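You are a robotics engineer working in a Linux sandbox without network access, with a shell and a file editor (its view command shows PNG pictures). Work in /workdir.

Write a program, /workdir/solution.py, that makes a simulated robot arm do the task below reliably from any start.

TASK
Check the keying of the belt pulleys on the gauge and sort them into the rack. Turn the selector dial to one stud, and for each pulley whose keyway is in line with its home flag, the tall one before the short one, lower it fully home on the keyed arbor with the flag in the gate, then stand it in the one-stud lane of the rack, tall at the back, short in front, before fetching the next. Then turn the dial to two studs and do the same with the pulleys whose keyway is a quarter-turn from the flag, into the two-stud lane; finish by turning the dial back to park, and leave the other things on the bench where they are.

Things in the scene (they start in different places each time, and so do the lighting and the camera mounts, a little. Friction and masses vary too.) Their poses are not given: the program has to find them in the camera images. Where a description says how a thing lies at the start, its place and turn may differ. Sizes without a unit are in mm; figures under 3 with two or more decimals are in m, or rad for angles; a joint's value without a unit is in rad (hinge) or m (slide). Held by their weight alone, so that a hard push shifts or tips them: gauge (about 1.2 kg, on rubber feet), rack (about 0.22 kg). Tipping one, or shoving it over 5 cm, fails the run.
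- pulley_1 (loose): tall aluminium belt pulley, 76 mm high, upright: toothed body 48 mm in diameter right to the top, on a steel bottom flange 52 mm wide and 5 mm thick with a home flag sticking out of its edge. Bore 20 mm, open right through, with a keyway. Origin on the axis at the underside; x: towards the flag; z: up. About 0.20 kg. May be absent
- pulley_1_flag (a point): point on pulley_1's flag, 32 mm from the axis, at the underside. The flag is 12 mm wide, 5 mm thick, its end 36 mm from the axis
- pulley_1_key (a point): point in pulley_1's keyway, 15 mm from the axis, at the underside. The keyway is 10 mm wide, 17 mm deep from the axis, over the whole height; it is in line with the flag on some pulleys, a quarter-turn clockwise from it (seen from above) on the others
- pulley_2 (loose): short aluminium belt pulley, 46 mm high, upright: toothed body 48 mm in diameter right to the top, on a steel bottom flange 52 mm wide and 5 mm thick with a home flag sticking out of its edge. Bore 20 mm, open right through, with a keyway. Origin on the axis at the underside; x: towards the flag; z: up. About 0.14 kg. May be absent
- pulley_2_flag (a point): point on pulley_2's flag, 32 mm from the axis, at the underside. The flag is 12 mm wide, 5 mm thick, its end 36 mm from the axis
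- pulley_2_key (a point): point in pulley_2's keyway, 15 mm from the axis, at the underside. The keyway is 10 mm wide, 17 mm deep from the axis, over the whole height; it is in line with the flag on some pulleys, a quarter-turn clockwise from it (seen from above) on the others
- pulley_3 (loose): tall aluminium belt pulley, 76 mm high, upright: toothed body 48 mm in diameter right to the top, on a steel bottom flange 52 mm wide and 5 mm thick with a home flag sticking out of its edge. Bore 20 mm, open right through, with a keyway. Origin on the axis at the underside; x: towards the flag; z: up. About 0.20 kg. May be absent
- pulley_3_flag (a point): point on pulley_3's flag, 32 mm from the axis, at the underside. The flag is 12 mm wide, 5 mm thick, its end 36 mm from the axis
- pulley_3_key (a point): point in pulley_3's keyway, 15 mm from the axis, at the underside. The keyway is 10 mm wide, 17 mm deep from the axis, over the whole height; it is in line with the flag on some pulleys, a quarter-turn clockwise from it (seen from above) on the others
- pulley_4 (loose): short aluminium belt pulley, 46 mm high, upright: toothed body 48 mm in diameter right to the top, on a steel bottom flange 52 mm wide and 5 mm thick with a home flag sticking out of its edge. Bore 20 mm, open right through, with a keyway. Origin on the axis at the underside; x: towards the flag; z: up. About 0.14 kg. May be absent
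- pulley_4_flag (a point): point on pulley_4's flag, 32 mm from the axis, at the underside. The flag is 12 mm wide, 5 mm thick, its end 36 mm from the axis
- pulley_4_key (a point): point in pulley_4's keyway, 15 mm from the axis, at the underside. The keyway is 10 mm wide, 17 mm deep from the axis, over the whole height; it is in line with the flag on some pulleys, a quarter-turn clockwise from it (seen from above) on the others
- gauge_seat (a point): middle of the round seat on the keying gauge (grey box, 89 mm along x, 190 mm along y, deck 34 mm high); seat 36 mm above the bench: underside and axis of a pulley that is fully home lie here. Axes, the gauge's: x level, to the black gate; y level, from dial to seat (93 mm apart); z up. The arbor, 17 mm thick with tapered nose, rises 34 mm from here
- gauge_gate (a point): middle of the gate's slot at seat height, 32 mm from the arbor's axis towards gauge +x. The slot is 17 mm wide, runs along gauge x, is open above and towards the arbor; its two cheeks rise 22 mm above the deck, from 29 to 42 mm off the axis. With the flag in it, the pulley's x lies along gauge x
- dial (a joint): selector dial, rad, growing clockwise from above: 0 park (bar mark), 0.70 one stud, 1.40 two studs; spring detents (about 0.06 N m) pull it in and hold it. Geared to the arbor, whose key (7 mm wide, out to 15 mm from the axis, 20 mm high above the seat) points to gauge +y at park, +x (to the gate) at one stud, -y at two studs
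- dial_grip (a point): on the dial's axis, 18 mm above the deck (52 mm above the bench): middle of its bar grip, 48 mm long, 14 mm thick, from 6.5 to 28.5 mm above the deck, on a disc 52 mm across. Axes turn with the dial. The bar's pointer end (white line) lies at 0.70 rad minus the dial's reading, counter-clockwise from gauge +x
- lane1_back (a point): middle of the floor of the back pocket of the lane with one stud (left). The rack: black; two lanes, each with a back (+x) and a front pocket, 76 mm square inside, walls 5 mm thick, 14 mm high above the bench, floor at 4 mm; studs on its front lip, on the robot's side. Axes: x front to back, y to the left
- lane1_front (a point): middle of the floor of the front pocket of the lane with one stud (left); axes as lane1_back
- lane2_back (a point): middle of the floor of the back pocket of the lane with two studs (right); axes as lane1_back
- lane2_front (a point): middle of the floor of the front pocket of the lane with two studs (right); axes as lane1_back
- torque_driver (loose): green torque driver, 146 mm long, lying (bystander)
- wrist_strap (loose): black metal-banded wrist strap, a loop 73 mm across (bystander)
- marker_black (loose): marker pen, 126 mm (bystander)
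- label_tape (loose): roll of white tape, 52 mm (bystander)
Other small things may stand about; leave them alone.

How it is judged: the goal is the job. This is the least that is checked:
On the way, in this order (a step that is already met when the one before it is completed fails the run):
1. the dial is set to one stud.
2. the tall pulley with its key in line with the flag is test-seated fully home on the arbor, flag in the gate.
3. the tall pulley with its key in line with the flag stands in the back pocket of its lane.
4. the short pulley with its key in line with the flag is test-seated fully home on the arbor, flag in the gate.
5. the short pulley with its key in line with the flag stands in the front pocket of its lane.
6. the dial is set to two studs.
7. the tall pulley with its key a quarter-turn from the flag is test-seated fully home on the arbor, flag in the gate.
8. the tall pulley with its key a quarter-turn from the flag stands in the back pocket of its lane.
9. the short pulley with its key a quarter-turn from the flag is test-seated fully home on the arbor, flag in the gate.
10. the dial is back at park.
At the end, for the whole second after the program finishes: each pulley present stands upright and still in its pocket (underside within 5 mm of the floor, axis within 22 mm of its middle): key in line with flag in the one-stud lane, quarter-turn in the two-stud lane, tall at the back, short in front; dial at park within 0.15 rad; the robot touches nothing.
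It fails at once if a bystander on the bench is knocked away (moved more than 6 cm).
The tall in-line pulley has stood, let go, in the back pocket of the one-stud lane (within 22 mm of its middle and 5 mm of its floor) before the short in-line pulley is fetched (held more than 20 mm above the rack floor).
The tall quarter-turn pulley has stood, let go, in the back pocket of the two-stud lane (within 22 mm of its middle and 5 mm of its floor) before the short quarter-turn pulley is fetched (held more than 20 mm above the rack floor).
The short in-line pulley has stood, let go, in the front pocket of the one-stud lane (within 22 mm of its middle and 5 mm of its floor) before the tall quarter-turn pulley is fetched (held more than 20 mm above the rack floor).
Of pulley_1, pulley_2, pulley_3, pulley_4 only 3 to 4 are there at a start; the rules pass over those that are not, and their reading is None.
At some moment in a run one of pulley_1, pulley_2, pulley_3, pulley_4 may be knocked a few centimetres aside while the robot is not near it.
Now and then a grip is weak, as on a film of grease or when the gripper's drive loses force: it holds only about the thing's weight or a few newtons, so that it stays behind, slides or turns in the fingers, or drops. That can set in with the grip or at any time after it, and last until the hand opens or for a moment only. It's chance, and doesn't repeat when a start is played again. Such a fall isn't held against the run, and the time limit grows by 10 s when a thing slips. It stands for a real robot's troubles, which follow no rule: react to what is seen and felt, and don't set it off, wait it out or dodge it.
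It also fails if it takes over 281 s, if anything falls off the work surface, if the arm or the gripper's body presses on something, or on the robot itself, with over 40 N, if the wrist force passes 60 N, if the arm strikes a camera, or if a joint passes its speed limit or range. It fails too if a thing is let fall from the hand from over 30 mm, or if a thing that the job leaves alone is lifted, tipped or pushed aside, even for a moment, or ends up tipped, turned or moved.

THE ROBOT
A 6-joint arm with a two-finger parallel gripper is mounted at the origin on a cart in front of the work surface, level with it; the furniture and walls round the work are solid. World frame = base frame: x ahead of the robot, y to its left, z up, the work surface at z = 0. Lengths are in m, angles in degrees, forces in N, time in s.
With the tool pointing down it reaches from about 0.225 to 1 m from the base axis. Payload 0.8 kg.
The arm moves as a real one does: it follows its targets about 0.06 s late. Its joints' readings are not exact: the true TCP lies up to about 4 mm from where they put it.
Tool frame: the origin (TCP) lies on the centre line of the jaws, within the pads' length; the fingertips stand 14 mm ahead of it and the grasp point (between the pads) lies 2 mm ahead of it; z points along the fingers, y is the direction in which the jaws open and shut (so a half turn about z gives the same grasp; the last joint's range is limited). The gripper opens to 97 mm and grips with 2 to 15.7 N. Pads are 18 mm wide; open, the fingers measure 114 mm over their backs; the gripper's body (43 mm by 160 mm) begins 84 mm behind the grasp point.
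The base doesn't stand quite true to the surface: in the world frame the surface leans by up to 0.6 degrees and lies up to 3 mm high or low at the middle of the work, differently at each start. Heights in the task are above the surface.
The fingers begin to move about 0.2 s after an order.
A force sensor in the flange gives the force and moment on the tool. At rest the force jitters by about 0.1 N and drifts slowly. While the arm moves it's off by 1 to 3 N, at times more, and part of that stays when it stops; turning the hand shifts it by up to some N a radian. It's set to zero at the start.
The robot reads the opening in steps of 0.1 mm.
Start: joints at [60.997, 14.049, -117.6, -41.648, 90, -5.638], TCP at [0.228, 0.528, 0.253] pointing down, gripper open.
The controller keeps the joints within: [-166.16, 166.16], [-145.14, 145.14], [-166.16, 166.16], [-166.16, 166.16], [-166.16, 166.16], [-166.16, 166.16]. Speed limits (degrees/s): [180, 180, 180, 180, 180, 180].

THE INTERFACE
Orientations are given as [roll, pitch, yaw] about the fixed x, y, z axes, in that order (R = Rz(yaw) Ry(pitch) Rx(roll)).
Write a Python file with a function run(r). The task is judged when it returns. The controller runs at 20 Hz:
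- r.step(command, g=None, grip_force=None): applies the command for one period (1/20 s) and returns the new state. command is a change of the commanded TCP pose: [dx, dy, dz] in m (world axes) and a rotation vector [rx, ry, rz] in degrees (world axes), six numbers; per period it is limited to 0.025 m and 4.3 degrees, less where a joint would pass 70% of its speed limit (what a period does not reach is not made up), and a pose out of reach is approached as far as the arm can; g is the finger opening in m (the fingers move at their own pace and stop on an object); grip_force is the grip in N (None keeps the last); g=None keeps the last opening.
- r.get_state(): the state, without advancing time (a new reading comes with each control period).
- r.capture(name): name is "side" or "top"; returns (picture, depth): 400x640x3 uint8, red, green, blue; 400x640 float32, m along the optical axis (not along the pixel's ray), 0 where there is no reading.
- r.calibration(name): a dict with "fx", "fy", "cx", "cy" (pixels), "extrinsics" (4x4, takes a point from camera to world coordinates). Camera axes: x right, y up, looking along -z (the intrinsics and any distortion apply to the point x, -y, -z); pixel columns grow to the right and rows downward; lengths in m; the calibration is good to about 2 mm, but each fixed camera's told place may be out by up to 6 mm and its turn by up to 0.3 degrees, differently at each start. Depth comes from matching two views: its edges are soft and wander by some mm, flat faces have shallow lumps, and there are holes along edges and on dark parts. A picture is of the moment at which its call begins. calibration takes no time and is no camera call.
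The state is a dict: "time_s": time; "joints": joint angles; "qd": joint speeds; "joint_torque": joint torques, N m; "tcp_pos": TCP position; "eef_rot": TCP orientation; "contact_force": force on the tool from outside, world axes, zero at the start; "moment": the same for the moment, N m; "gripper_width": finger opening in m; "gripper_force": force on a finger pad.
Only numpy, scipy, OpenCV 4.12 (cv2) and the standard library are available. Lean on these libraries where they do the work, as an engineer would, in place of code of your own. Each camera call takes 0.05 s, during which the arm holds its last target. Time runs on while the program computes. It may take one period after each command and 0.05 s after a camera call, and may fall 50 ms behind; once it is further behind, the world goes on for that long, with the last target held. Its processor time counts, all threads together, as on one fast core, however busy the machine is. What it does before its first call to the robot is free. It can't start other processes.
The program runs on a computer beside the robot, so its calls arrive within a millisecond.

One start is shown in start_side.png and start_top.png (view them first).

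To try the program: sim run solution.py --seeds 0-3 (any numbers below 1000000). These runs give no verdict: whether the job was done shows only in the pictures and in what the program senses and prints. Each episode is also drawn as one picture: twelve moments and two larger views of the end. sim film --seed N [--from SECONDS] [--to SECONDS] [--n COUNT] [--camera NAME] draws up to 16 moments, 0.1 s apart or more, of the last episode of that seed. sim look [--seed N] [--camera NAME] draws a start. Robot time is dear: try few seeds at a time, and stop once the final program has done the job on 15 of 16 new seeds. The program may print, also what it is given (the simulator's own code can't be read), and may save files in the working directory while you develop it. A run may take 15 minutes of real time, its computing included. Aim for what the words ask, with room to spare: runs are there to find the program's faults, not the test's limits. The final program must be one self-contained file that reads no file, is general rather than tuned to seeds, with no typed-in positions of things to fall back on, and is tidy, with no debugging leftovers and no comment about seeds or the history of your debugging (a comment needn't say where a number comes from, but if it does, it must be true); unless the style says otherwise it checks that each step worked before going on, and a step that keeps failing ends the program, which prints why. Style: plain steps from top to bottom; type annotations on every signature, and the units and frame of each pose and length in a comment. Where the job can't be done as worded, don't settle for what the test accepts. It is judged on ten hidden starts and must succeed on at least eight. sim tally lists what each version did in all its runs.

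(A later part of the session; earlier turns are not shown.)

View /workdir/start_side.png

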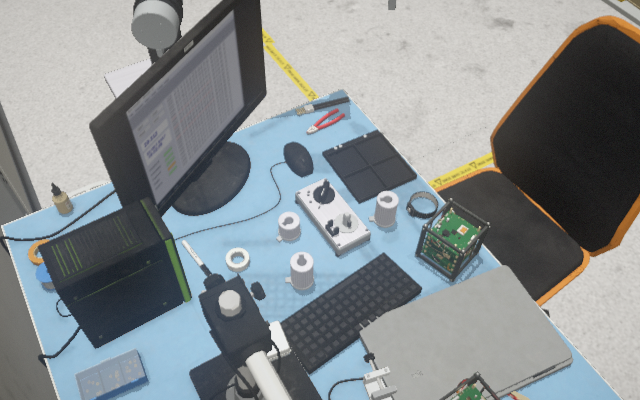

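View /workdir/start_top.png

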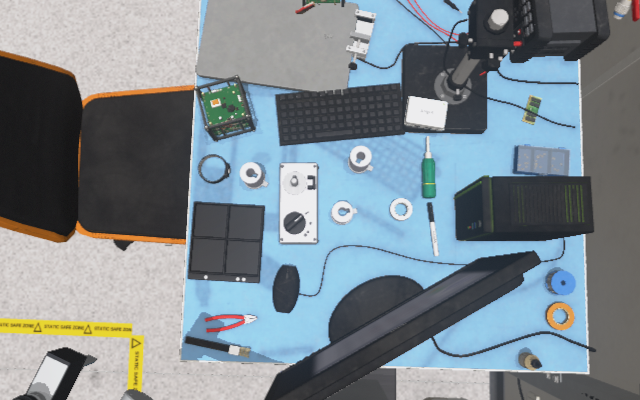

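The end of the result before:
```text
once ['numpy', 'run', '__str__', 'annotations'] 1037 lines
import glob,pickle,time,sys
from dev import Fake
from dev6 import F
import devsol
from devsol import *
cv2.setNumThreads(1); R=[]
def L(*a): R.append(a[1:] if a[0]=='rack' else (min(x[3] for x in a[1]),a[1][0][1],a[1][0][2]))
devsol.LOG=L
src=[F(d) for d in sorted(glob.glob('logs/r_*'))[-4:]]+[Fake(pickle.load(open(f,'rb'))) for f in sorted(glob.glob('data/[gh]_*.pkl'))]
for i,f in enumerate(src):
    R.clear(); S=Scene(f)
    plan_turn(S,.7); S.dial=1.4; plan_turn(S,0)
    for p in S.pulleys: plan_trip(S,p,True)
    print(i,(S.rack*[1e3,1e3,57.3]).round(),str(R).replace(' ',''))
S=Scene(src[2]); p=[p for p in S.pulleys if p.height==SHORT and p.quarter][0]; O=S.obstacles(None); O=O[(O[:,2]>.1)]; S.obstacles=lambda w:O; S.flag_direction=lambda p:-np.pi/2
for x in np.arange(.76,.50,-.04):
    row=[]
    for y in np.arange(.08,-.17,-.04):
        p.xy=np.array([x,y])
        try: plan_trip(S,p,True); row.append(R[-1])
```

```bash
cd /workdir && md5sum solution.py && time sim run solution.py --seeds 300-303
```

```text
ae0809ec604294e7cdd3c6c4cb76ade3  solution.py
seed 300: ran (85.23 s, 2.23 s of it while the program computed)
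  peaks (forces smoothed over 0.04 s; joint_speed as a share of its limit): {'wrist_N': 14.64, 'joint_speed': 0.54}
  printed:
    The grip on the tall in-line pulley gave way.
    The tall in-line pulley is not racked yet.
    The tall in-line pulley is tested and racked.
    The short in-line pulley is tested and racked.
    The short quarter-turn pulley is tested and racked.
    Done: every pulley is tested and racked, and the dial is at park.
seed 301: ran (76.7 s, 2.5 s of it while the program computed)
  peaks (forces smoothed over 0.04 s; joint_speed as a share of its limit): {'wrist_N': 14.51, 'joint_speed': 0.59}
  printed:
    The tall in-line pulley is tested and racked.
    The short in-line pulley is tested and racked.
    The short quarter-turn pulley is tested and racked.
    Done: every pulley is tested and racked, and the dial is at park.
seed 302: ran (79.23 s, 2.27 s of it while the program computed)
  peaks (forces smoothed over 0.04 s; joint_speed as a share of its limit): {'wrist_N': 14.63, 'joint_speed': 0.59}
  printed:
    The tall in-line pulley is tested and racked.
    The short in-line pulley is tested and racked.
    The short quarter-turn pulley is tested and racked.
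    Done: every pulley is tested and racked, and the dial is at park.
seed 303: ran (93.06 s, 2.81 s of it while the program computed)
  peaks (forces smoothed over 0.04 s; joint_speed as a share of its limit): {'wrist_N': 14.42, 'joint_speed': 0.59}
  printed:
    The tall in-line pulley is tested and racked.
    The short in-line pulley is tested and racked.
    The tall quarter-turn pulley is tested and racked.
    The short quarter-turn pulley is tested and racked.
    Done: every pulley is tested and racked, and the dial is at park.
seed 300 drawn, picture: /workdir/pics/film_70_300.png
seed 301 drawn, picture: /workdir/pics/film_70_301.png
seed 302 drawn, picture: /workdir/pics/film_70_302.png
seed 303 drawn, picture: /workdir/pics/film_70_303.png
4 run

real	10m5.566s
user	0m0.088s
sys	0m0.033s
```

View /workdir/pics/film_70_300.png

View /workdir/pics/film_70_301.png

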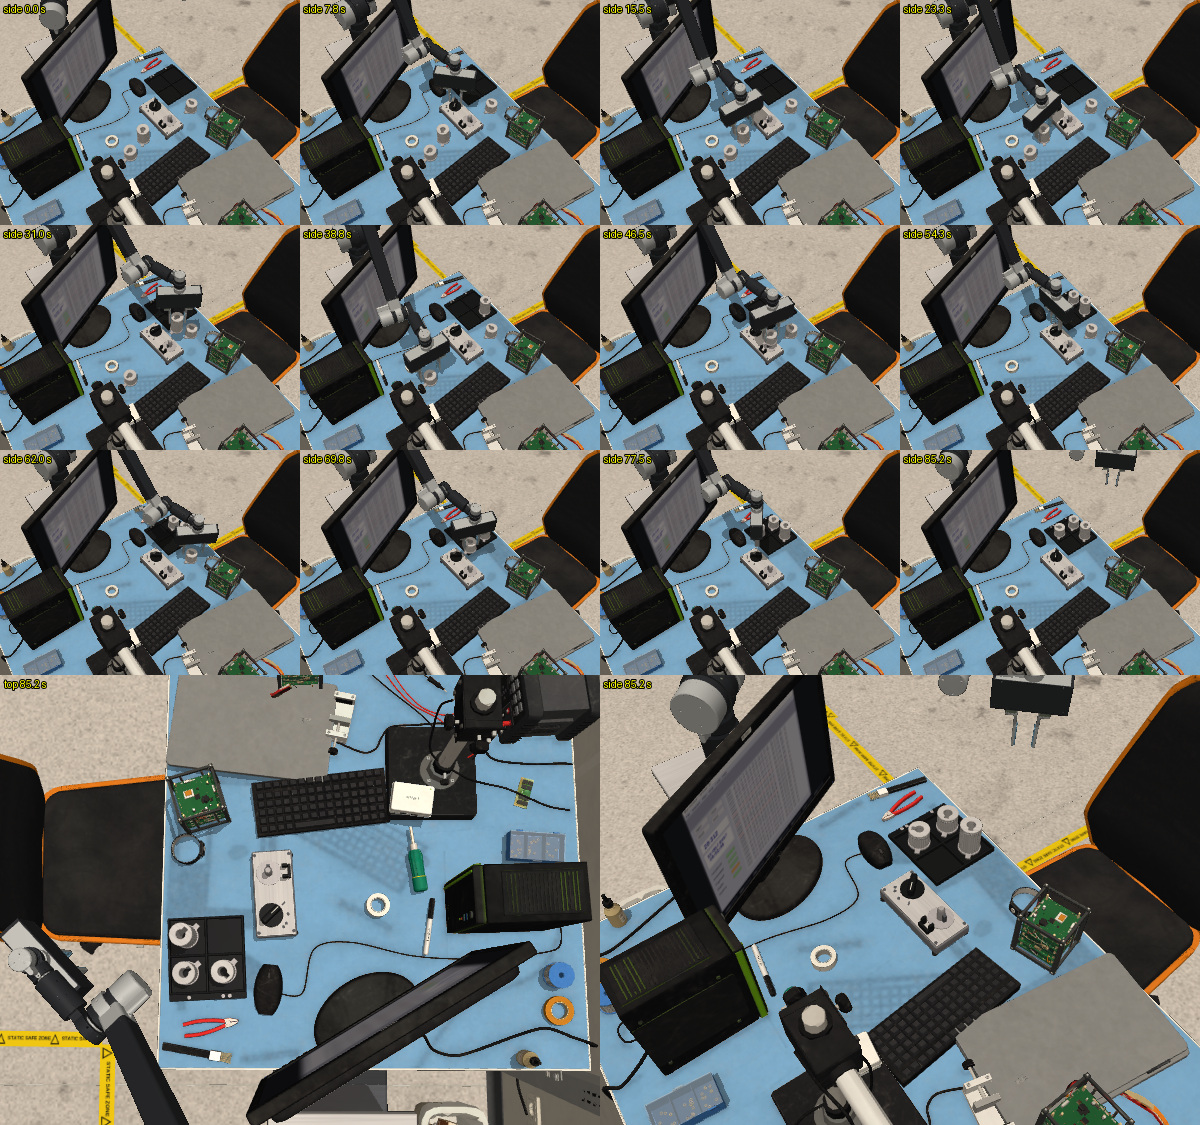

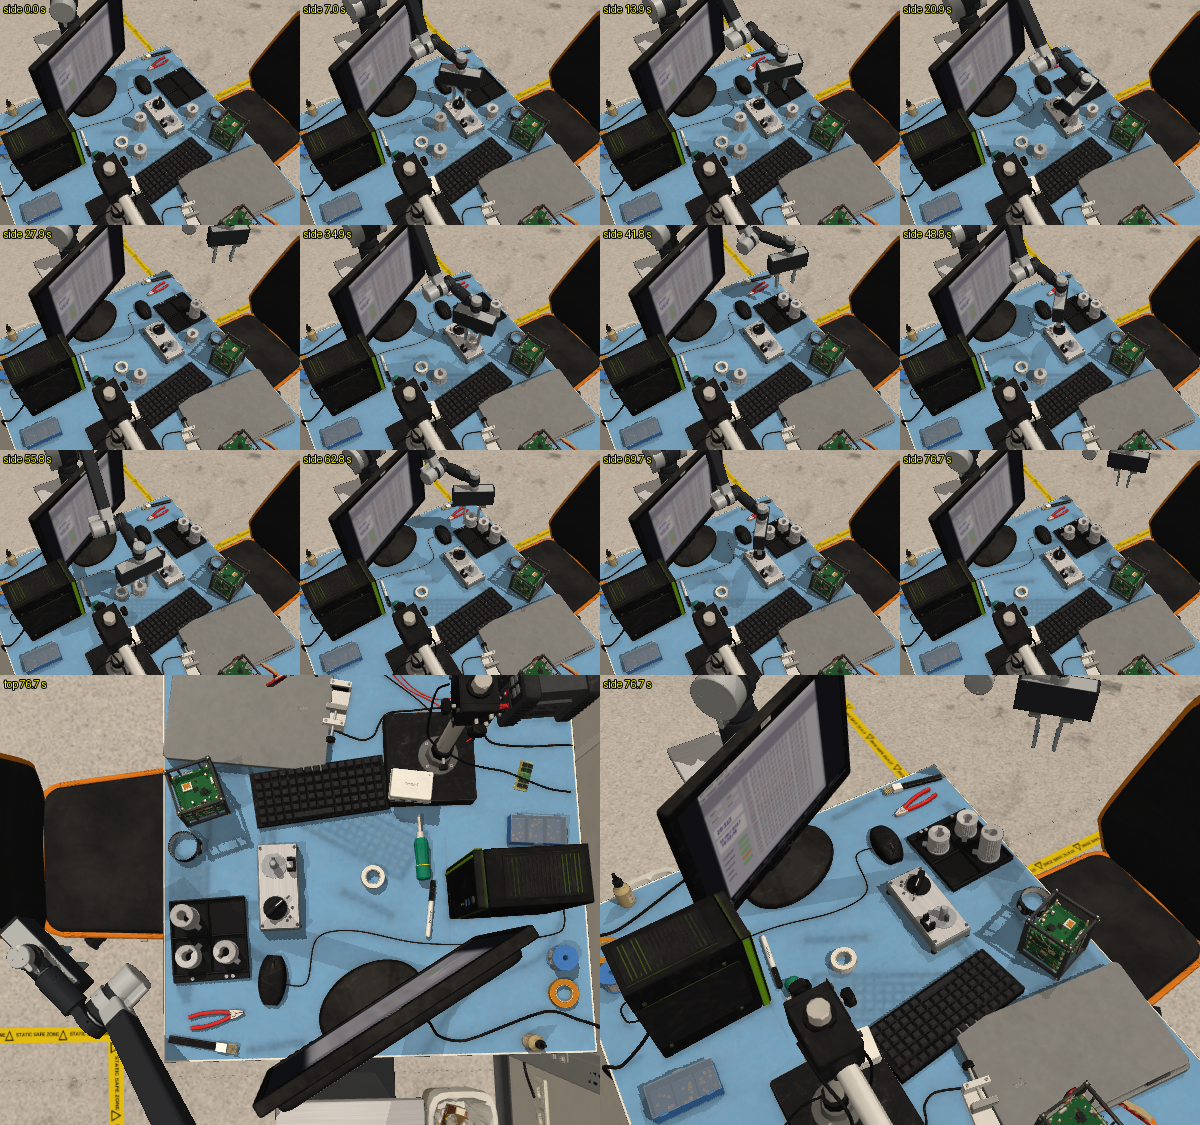

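```bash
cd /workdir && time sim run solution.py --seeds 304-307
```

```text
seed 304: ran (105.78 s, 2.78 s of it while the program computed)
  peaks (forces smoothed over 0.04 s; joint_speed as a share of its limit): {'wrist_N': 16.1, 'joint_speed': 0.59}
  printed:
    The tall in-line pulley is tested and racked.
    The short in-line pulley is tested and racked.
    The grip on the tall quarter-turn pulley gave way.
    The tall quarter-turn pulley is not racked yet.
    The tall quarter-turn pulley is tested and racked.
    The grip on the short quarter-turn pulley gave way.
    The short quarter-turn pulley is not racked yet.
    The short quarter-turn pulley is tested and racked.
    Done: every pulley is tested and racked, and the dial is at park.
seed 305: ran (101.13 s, 2.73 s of it while the program computed)
  peaks (forces smoothed over 0.04 s; joint_speed as a share of its limit): {'wrist_N': 16.92, 'joint_speed': 0.59}
  printed:
    The tall in-line pulley is tested and racked.
    The short in-line pulley is tested and racked.
    The tall quarter-turn pulley was not felt to go home.
    The tall quarter-turn pulley is not racked yet.
    The tall quarter-turn pulley is tested and racked.
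    The short quarter-turn pulley is tested and racked.
    Done: every pulley is tested and racked, and the dial is at park.
seed 306: ran (75.93 s, 2.42 s of it while the program computed)
  peaks (forces smoothed over 0.04 s; joint_speed as a share of its limit): {'wrist_N': 15.37, 'joint_speed': 0.58}
  printed:
    The tall in-line pulley is tested and racked.
    The tall quarter-turn pulley is tested and racked.
    The short quarter-turn pulley is tested and racked.
    Done: every pulley is tested and racked, and the dial is at park.
seed 307: ran (80.38 s, 2.33 s of it while the program computed)
  peaks (forces smoothed over 0.04 s; joint_speed as a share of its limit): {'wrist_N': 17.03, 'joint_speed': 0.59}
  printed:
    The short in-line pulley is tested and racked.
    The tall quarter-turn pulley is tested and racked.
    The short quarter-turn pulley is tested and racked.
    Done: every pulley is tested and racked, and the dial is at park.
seed 304 drawn, picture: /workdir/pics/film_74_304.png
seed 305 drawn, picture: /workdir/pics/film_74_305.png
seed 306 drawn, picture: /workdir/pics/film_74_306.png
seed 307 drawn, picture: /workdir/pics/film_74_307.png
4 run

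real	10m55.173s
user	0m0.070s
sys	0m0.022s
```

```bash
cd /workdir && cat > ends.py <<'E'
import sys,glob,cv2,numpy as np
rows=[]
for s in sys.argv[1:]:
    f=sorted(glob.glob(f'pics/film_*_{s}.png'),key=lambda n:int(n.split('_')[1]))[-1]; im=cv2.imread(f)
    a=cv2.resize(im[815:1035,140:460],None,fx=1.8,fy=1.8,interpolation=cv2.INTER_CUBIC); b=cv2.resize(im[770:990,790:1110],None,fx=1.8,fy=1.8,interpolation=cv2.INTER_CUBIC)
    r=np.hstack([a,b]); cv2.putText(r,s,(5,25),0,.8,(0,255,255),2); rows.append(r)
cv2.imwrite('pics/ends.png',np.vstack(rows))
E
python3 ends.py 302 303 304 305; cp pics/ends.png pics/ends1.png; python3 ends.py 306 307; sim tally | tail -15
```

View /workdir/pics/ends1.png

View /workdir/pics/ends.png

```text
versions 1-3: 15 runs
version 4, devsol.py: 1 runs, on seeds 0; peak wrist force 27 N, highest fall 0 mm, largest shift of a thing to be left alone 0 mm
version 5, ex2.py: 1 runs, on seeds 0; peak wrist force 1 N, highest fall 0 mm, largest shift of a thing to be left alone 0 mm
version 6, devsol.py: 2 runs, on seeds 4,6; peak wrist force 13 N, highest fall 0 mm, largest shift of a thing to be left alone 0 mm
version 7, devsol.py: 4 runs, on seeds 1-2,11,13; peak wrist force 19 N, highest fall 0 mm, largest shift of a thing to be left alone 0 mm
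version 8, grab.py: 24 runs, on seeds 100-123; peak wrist force 0 N, highest fall 0 mm, largest shift of a thing to be left alone 0 mm
version 9, devsol.py: 4 runs, on seeds 1-2,11,107; peak wrist force 21 N, highest fall 0 mm, largest shift of a thing to be left alone 0 mm
version 10, devsol.py: 4 runs, on seeds 1-2,11,107; peak wrist force 16 N, highest fall 0 mm, largest shift of a thing to be left alone 0 mm
version 11, devsol.py: 4 runs, on seeds 200-203; peak wrist force 17 N, highest fall 0 mm, largest shift of a thing to be left alone 0 mm
version 12, ex3.py: 1 runs, on seeds 203; peak wrist force 1 N, highest fall 0 mm, largest shift of a thing to be left alone 0 mm
version 13, devsol.py: 4 runs, on seeds 203-206; peak wrist force 18 N, highest fall 0 mm, largest shift of a thing to be left alone 0 mm
version 14, devinj.py: 2 runs, on seeds 203,207; peak wrist force 17 N, highest fall 0 mm, largest shift of a thing to be left alone 0 mm
version 15, solution.py as it stands: 8 runs, on seeds 300-307; peak wrist force 17 N, highest fall 3 mm, largest shift of a thing to be left alone 0 mm
```

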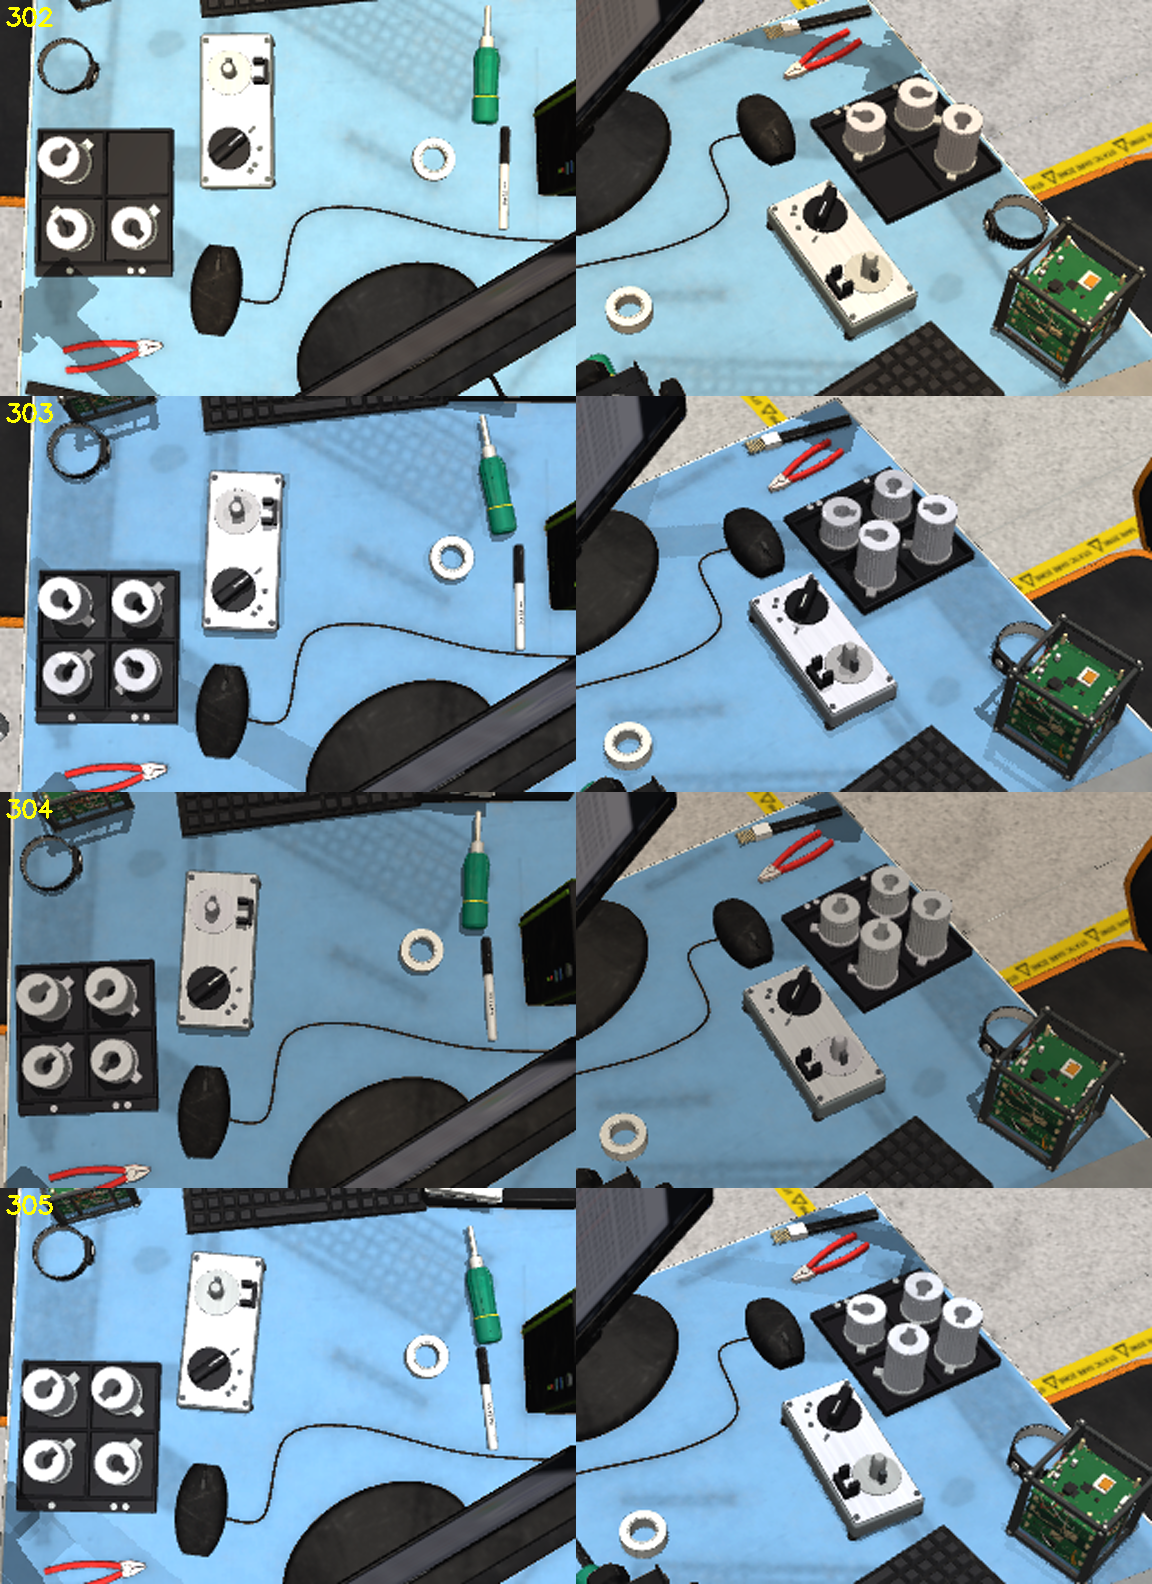

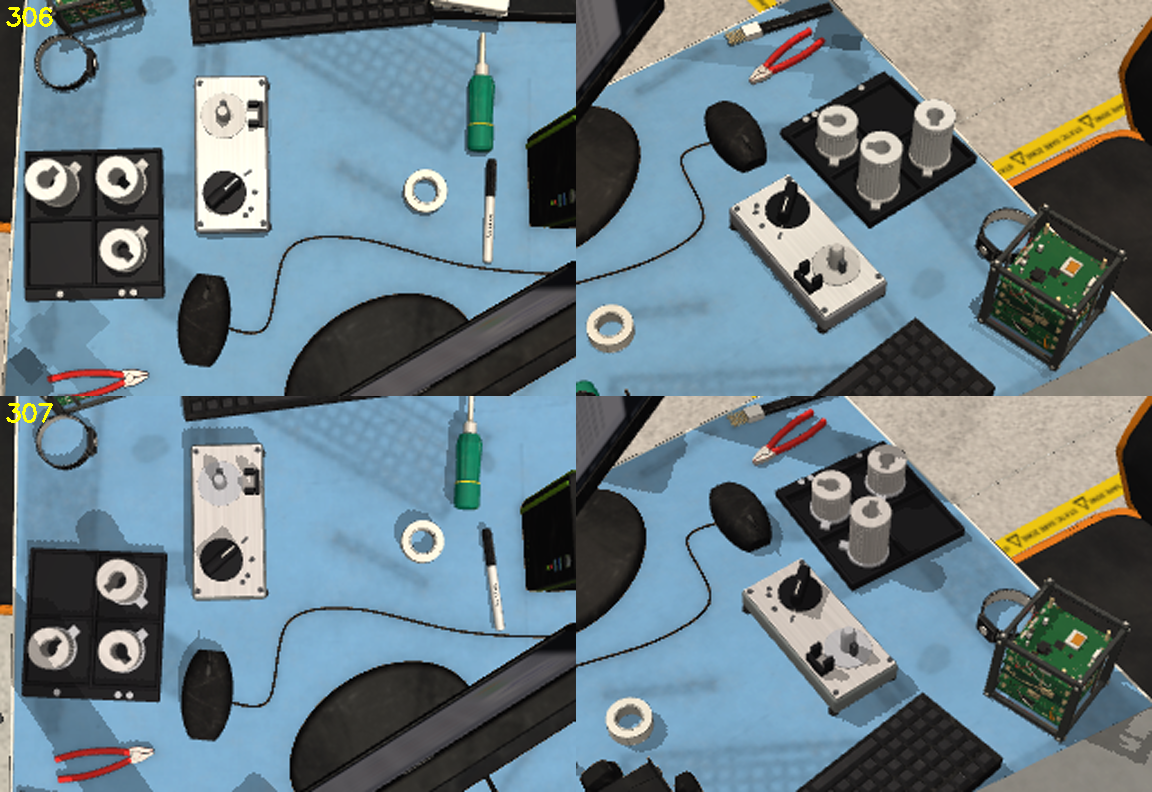

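```bash
cd /workdir && time sim run solution.py --seeds 308-311; python3 ends.py 308 309 310 311
```

View /workdir/pics/ends.png

```text
seed 308: ran (102.67 s, 3.47 s of it while the program computed)
  peaks (forces smoothed over 0.04 s; joint_speed as a share of its limit): {'wrist_N': 15.96, 'joint_speed': 0.59}
  printed:
    The tall in-line pulley is tested and racked.
    The short in-line pulley is tested and racked.
    The grip on the tall quarter-turn pulley gave way.
    The tall quarter-turn pulley is not racked yet.
    The tall quarter-turn pulley is tested and racked.
    The short quarter-turn pulley is tested and racked.
    Done: every pulley is tested and racked, and the dial is at park.
seed 309: ran (106.48 s, 3.18 s of it while the program computed)
  peaks (forces smoothed over 0.04 s; joint_speed as a share of its limit): {'wrist_N': 16.5, 'joint_speed': 0.55}
  printed:
    The tall in-line pulley was not felt to go home.
    The tall in-line pulley is not racked yet.
    The tall in-line pulley is tested and racked.
    The short in-line pulley is tested and racked.
    The tall quarter-turn pulley is tested and racked.
    The short quarter-turn pulley is tested and racked.
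    Done: every pulley is tested and racked, and the dial is at park.
seed 310: ran (93.55 s, 3.05 s of it while the program computed)
  peaks (forces smoothed over 0.04 s; joint_speed as a share of its limit): {'wrist_N': 14.27, 'joint_speed': 0.55}
  printed:
    The tall in-line pulley is tested and racked.
    The short in-line pulley is tested and racked.
    The tall quarter-turn pulley is tested and racked.
    The short quarter-turn pulley is tested and racked.
    Done: every pulley is tested and racked, and the dial is at park.
seed 311: ran (105.68 s, 3.28 s of it while the program computed)
  peaks (forces smoothed over 0.04 s; joint_speed as a share of its limit): {'wrist_N': 14.64, 'joint_speed': 0.58}
  printed:
    The tall in-line pulley is tested and racked.
    The grip on the short in-line pulley gave way.
    The short in-line pulley is not racked yet.
    The short in-line pulley is tested and racked.
    The tall quarter-turn pulley is tested and racked.
    The short quarter-turn pulley is tested and racked.
    Done: every pulley is tested and racked, and the dial is at park.
seed 308 drawn, picture: /workdir/pics/film_78_308.png
seed 309 drawn, picture: /workdir/pics/film_78_309.png
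seed 310 drawn, picture: /workdir/pics/film_78_310.png
seed 311 drawn, picture: /workdir/pics/film_78_311.png
4 run

real	8m9.864s
user	0m0.076s
sys	0m0.016s
```

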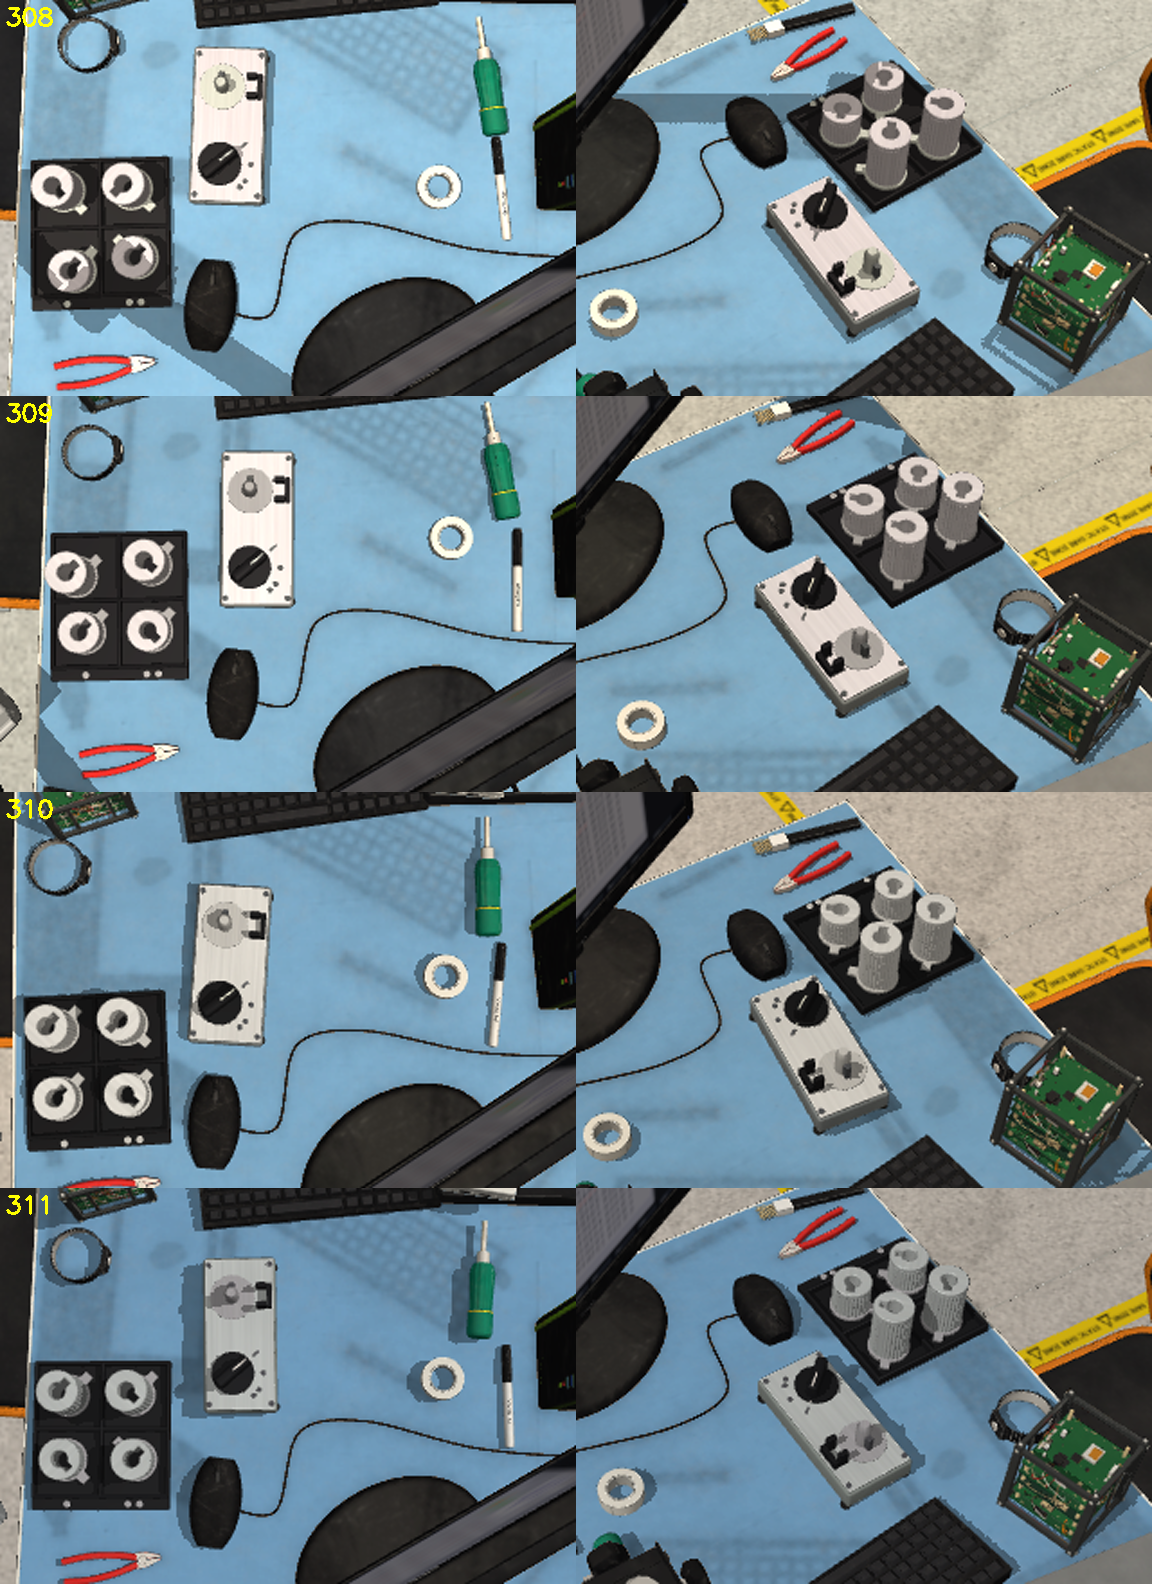

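```bash
cd /workdir && time sim run solution.py --seeds 312-315; python3 ends.py 312 313 314 315; sim tally | tail -1; sim film --seed 309 --from 15 --to 36 --n 12 --camera side
```

View /workdir/pics/ends.png

```text
seed 312: ran (100.67 s, 2.47 s of it while the program computed)
  peaks (forces smoothed over 0.04 s; joint_speed as a share of its limit): {'wrist_N': 15.28, 'joint_speed': 0.57}
  printed:
    The tall in-line pulley is tested and racked.
    The short in-line pulley is tested and racked.
    The tall quarter-turn pulley is tested and racked.
    The short quarter-turn pulley is tested and racked.
    Done: every pulley is tested and racked, and the dial is at park.
seed 313: ran (76.33 s, 2.53 s of it while the program computed)
  peaks (forces smoothed over 0.04 s; joint_speed as a share of its limit): {'wrist_N': 16.35, 'joint_speed': 0.59}
  printed:
    The tall in-line pulley is tested and racked.
    The short in-line pulley is tested and racked.
    The short quarter-turn pulley is tested and racked.
    Done: every pulley is tested and racked, and the dial is at park.
seed 314: ran (78.21 s, 2.06 s of it while the program computed)
  peaks (forces smoothed over 0.04 s; joint_speed as a share of its limit): {'wrist_N': 13.08, 'joint_speed': 0.59}
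  printed:
    The tall in-line pulley is tested and racked.
    The short in-line pulley is tested and racked.
    The tall quarter-turn pulley is tested and racked.
    Done: every pulley is tested and racked, and the dial is at park.
seed 315: ran (94.23 s, 2.93 s of it while the program computed)
  peaks (forces smoothed over 0.04 s; joint_speed as a share of its limit): {'wrist_N': 15.94, 'joint_speed': 0.59}
  printed:
    The tall in-line pulley is tested and racked.
    The short in-line pulley is tested and racked.
    The tall quarter-turn pulley is tested and racked.
    The short quarter-turn pulley is tested and racked.
    Done: every pulley is tested and racked, and the dial is at park.
seed 312 drawn, picture: /workdir/pics/film_82_312.png
seed 313 drawn, picture: /workdir/pics/film_82_313.png
seed 314 drawn, picture: /workdir/pics/film_82_314.png
seed 315 drawn, picture: /workdir/pics/film_82_315.png
4 run
version 15, solution.py as it stands: 16 runs, on seeds 300-315; peak wrist force 17 N, highest fall 3 mm, largest shift of a thing to be left alone 0 mm
picture: /workdir/pics/part_2_309.png

real	9m23.576s
user	0m0.067s
sys	0m0.030s
```

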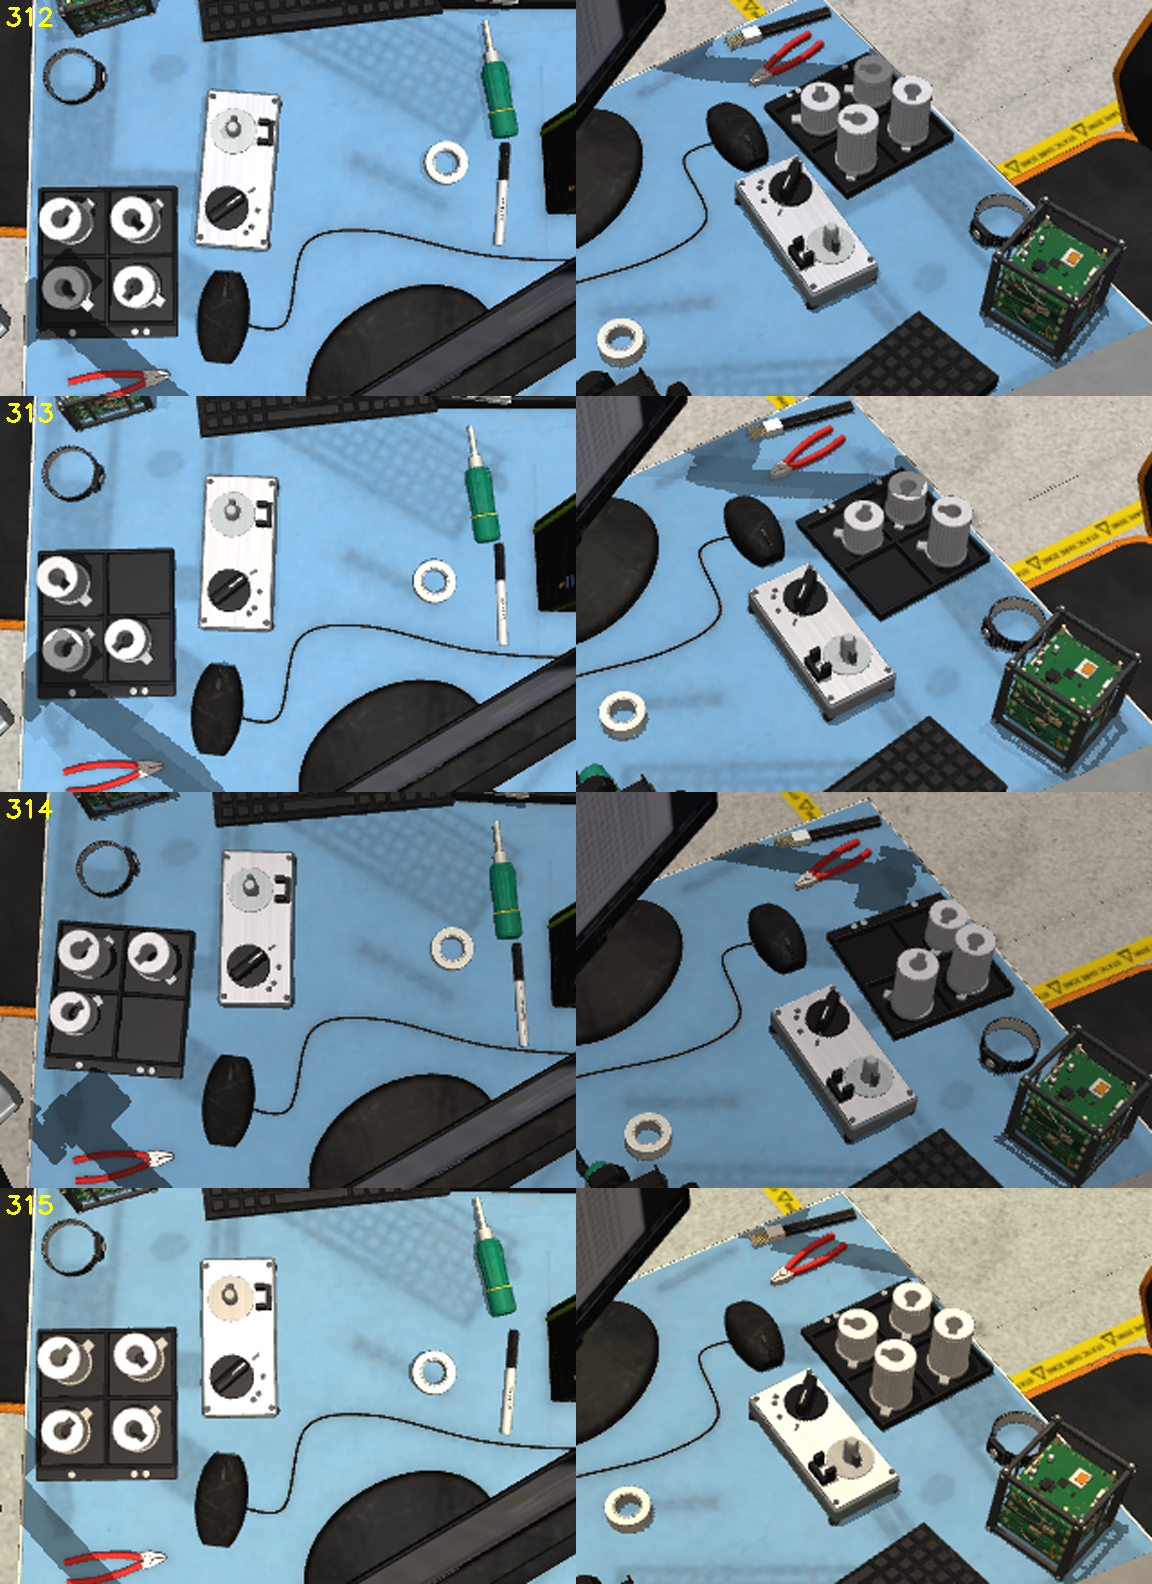

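View /workdir/pics/part_2_309.png

```bash
cd /workdir && md5sum solution.py; grep -n -i "seed\|debug\|LOG\|open(\|pickle" solution.py
```

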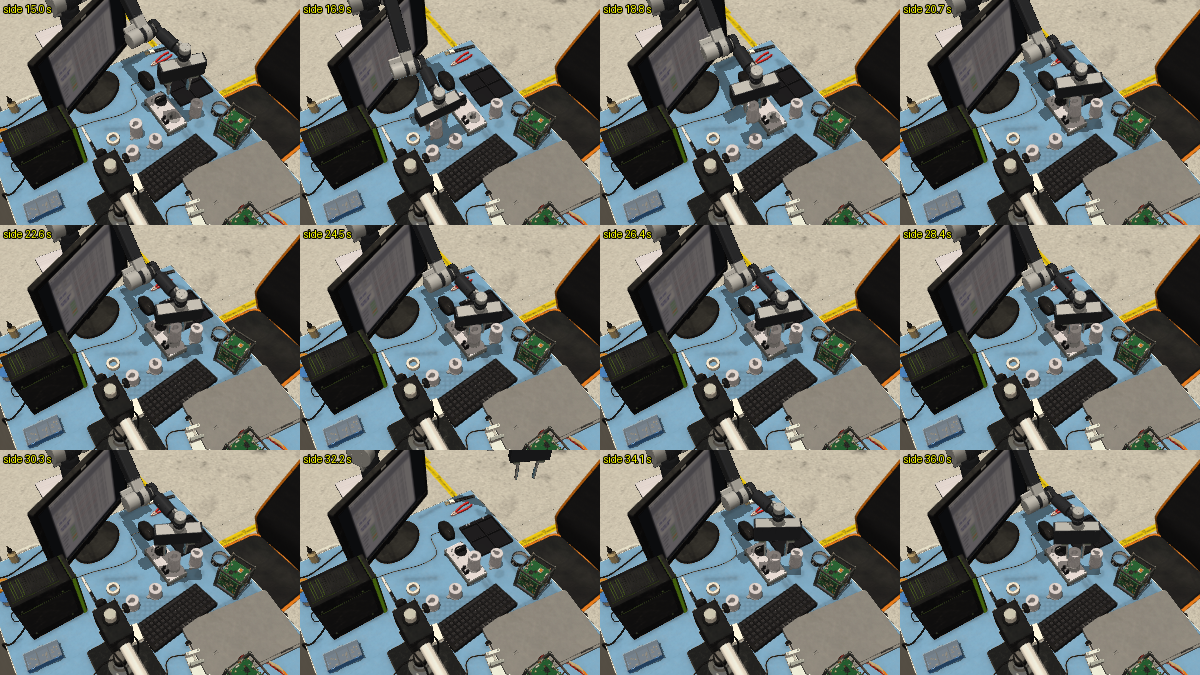

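```text
ae0809ec604294e7cdd3c6c4cb76ade3  solution.py
464:            smooth = cv2.morphologyEx(camera.depth, cv2.MORPH_GRADIENT, np.ones((3, 3))) < 0.04
701:    def open(self, opening: float) -> None:
816:        arm.open(BAR_OPENING)
877:        arm.open(2 * BODY_R + 0.010)
967:        arm.open(2 * BODY_R + 0.008)  # lets it settle flat on the seat
993:        arm.open(PULLEY_OPENING)
```

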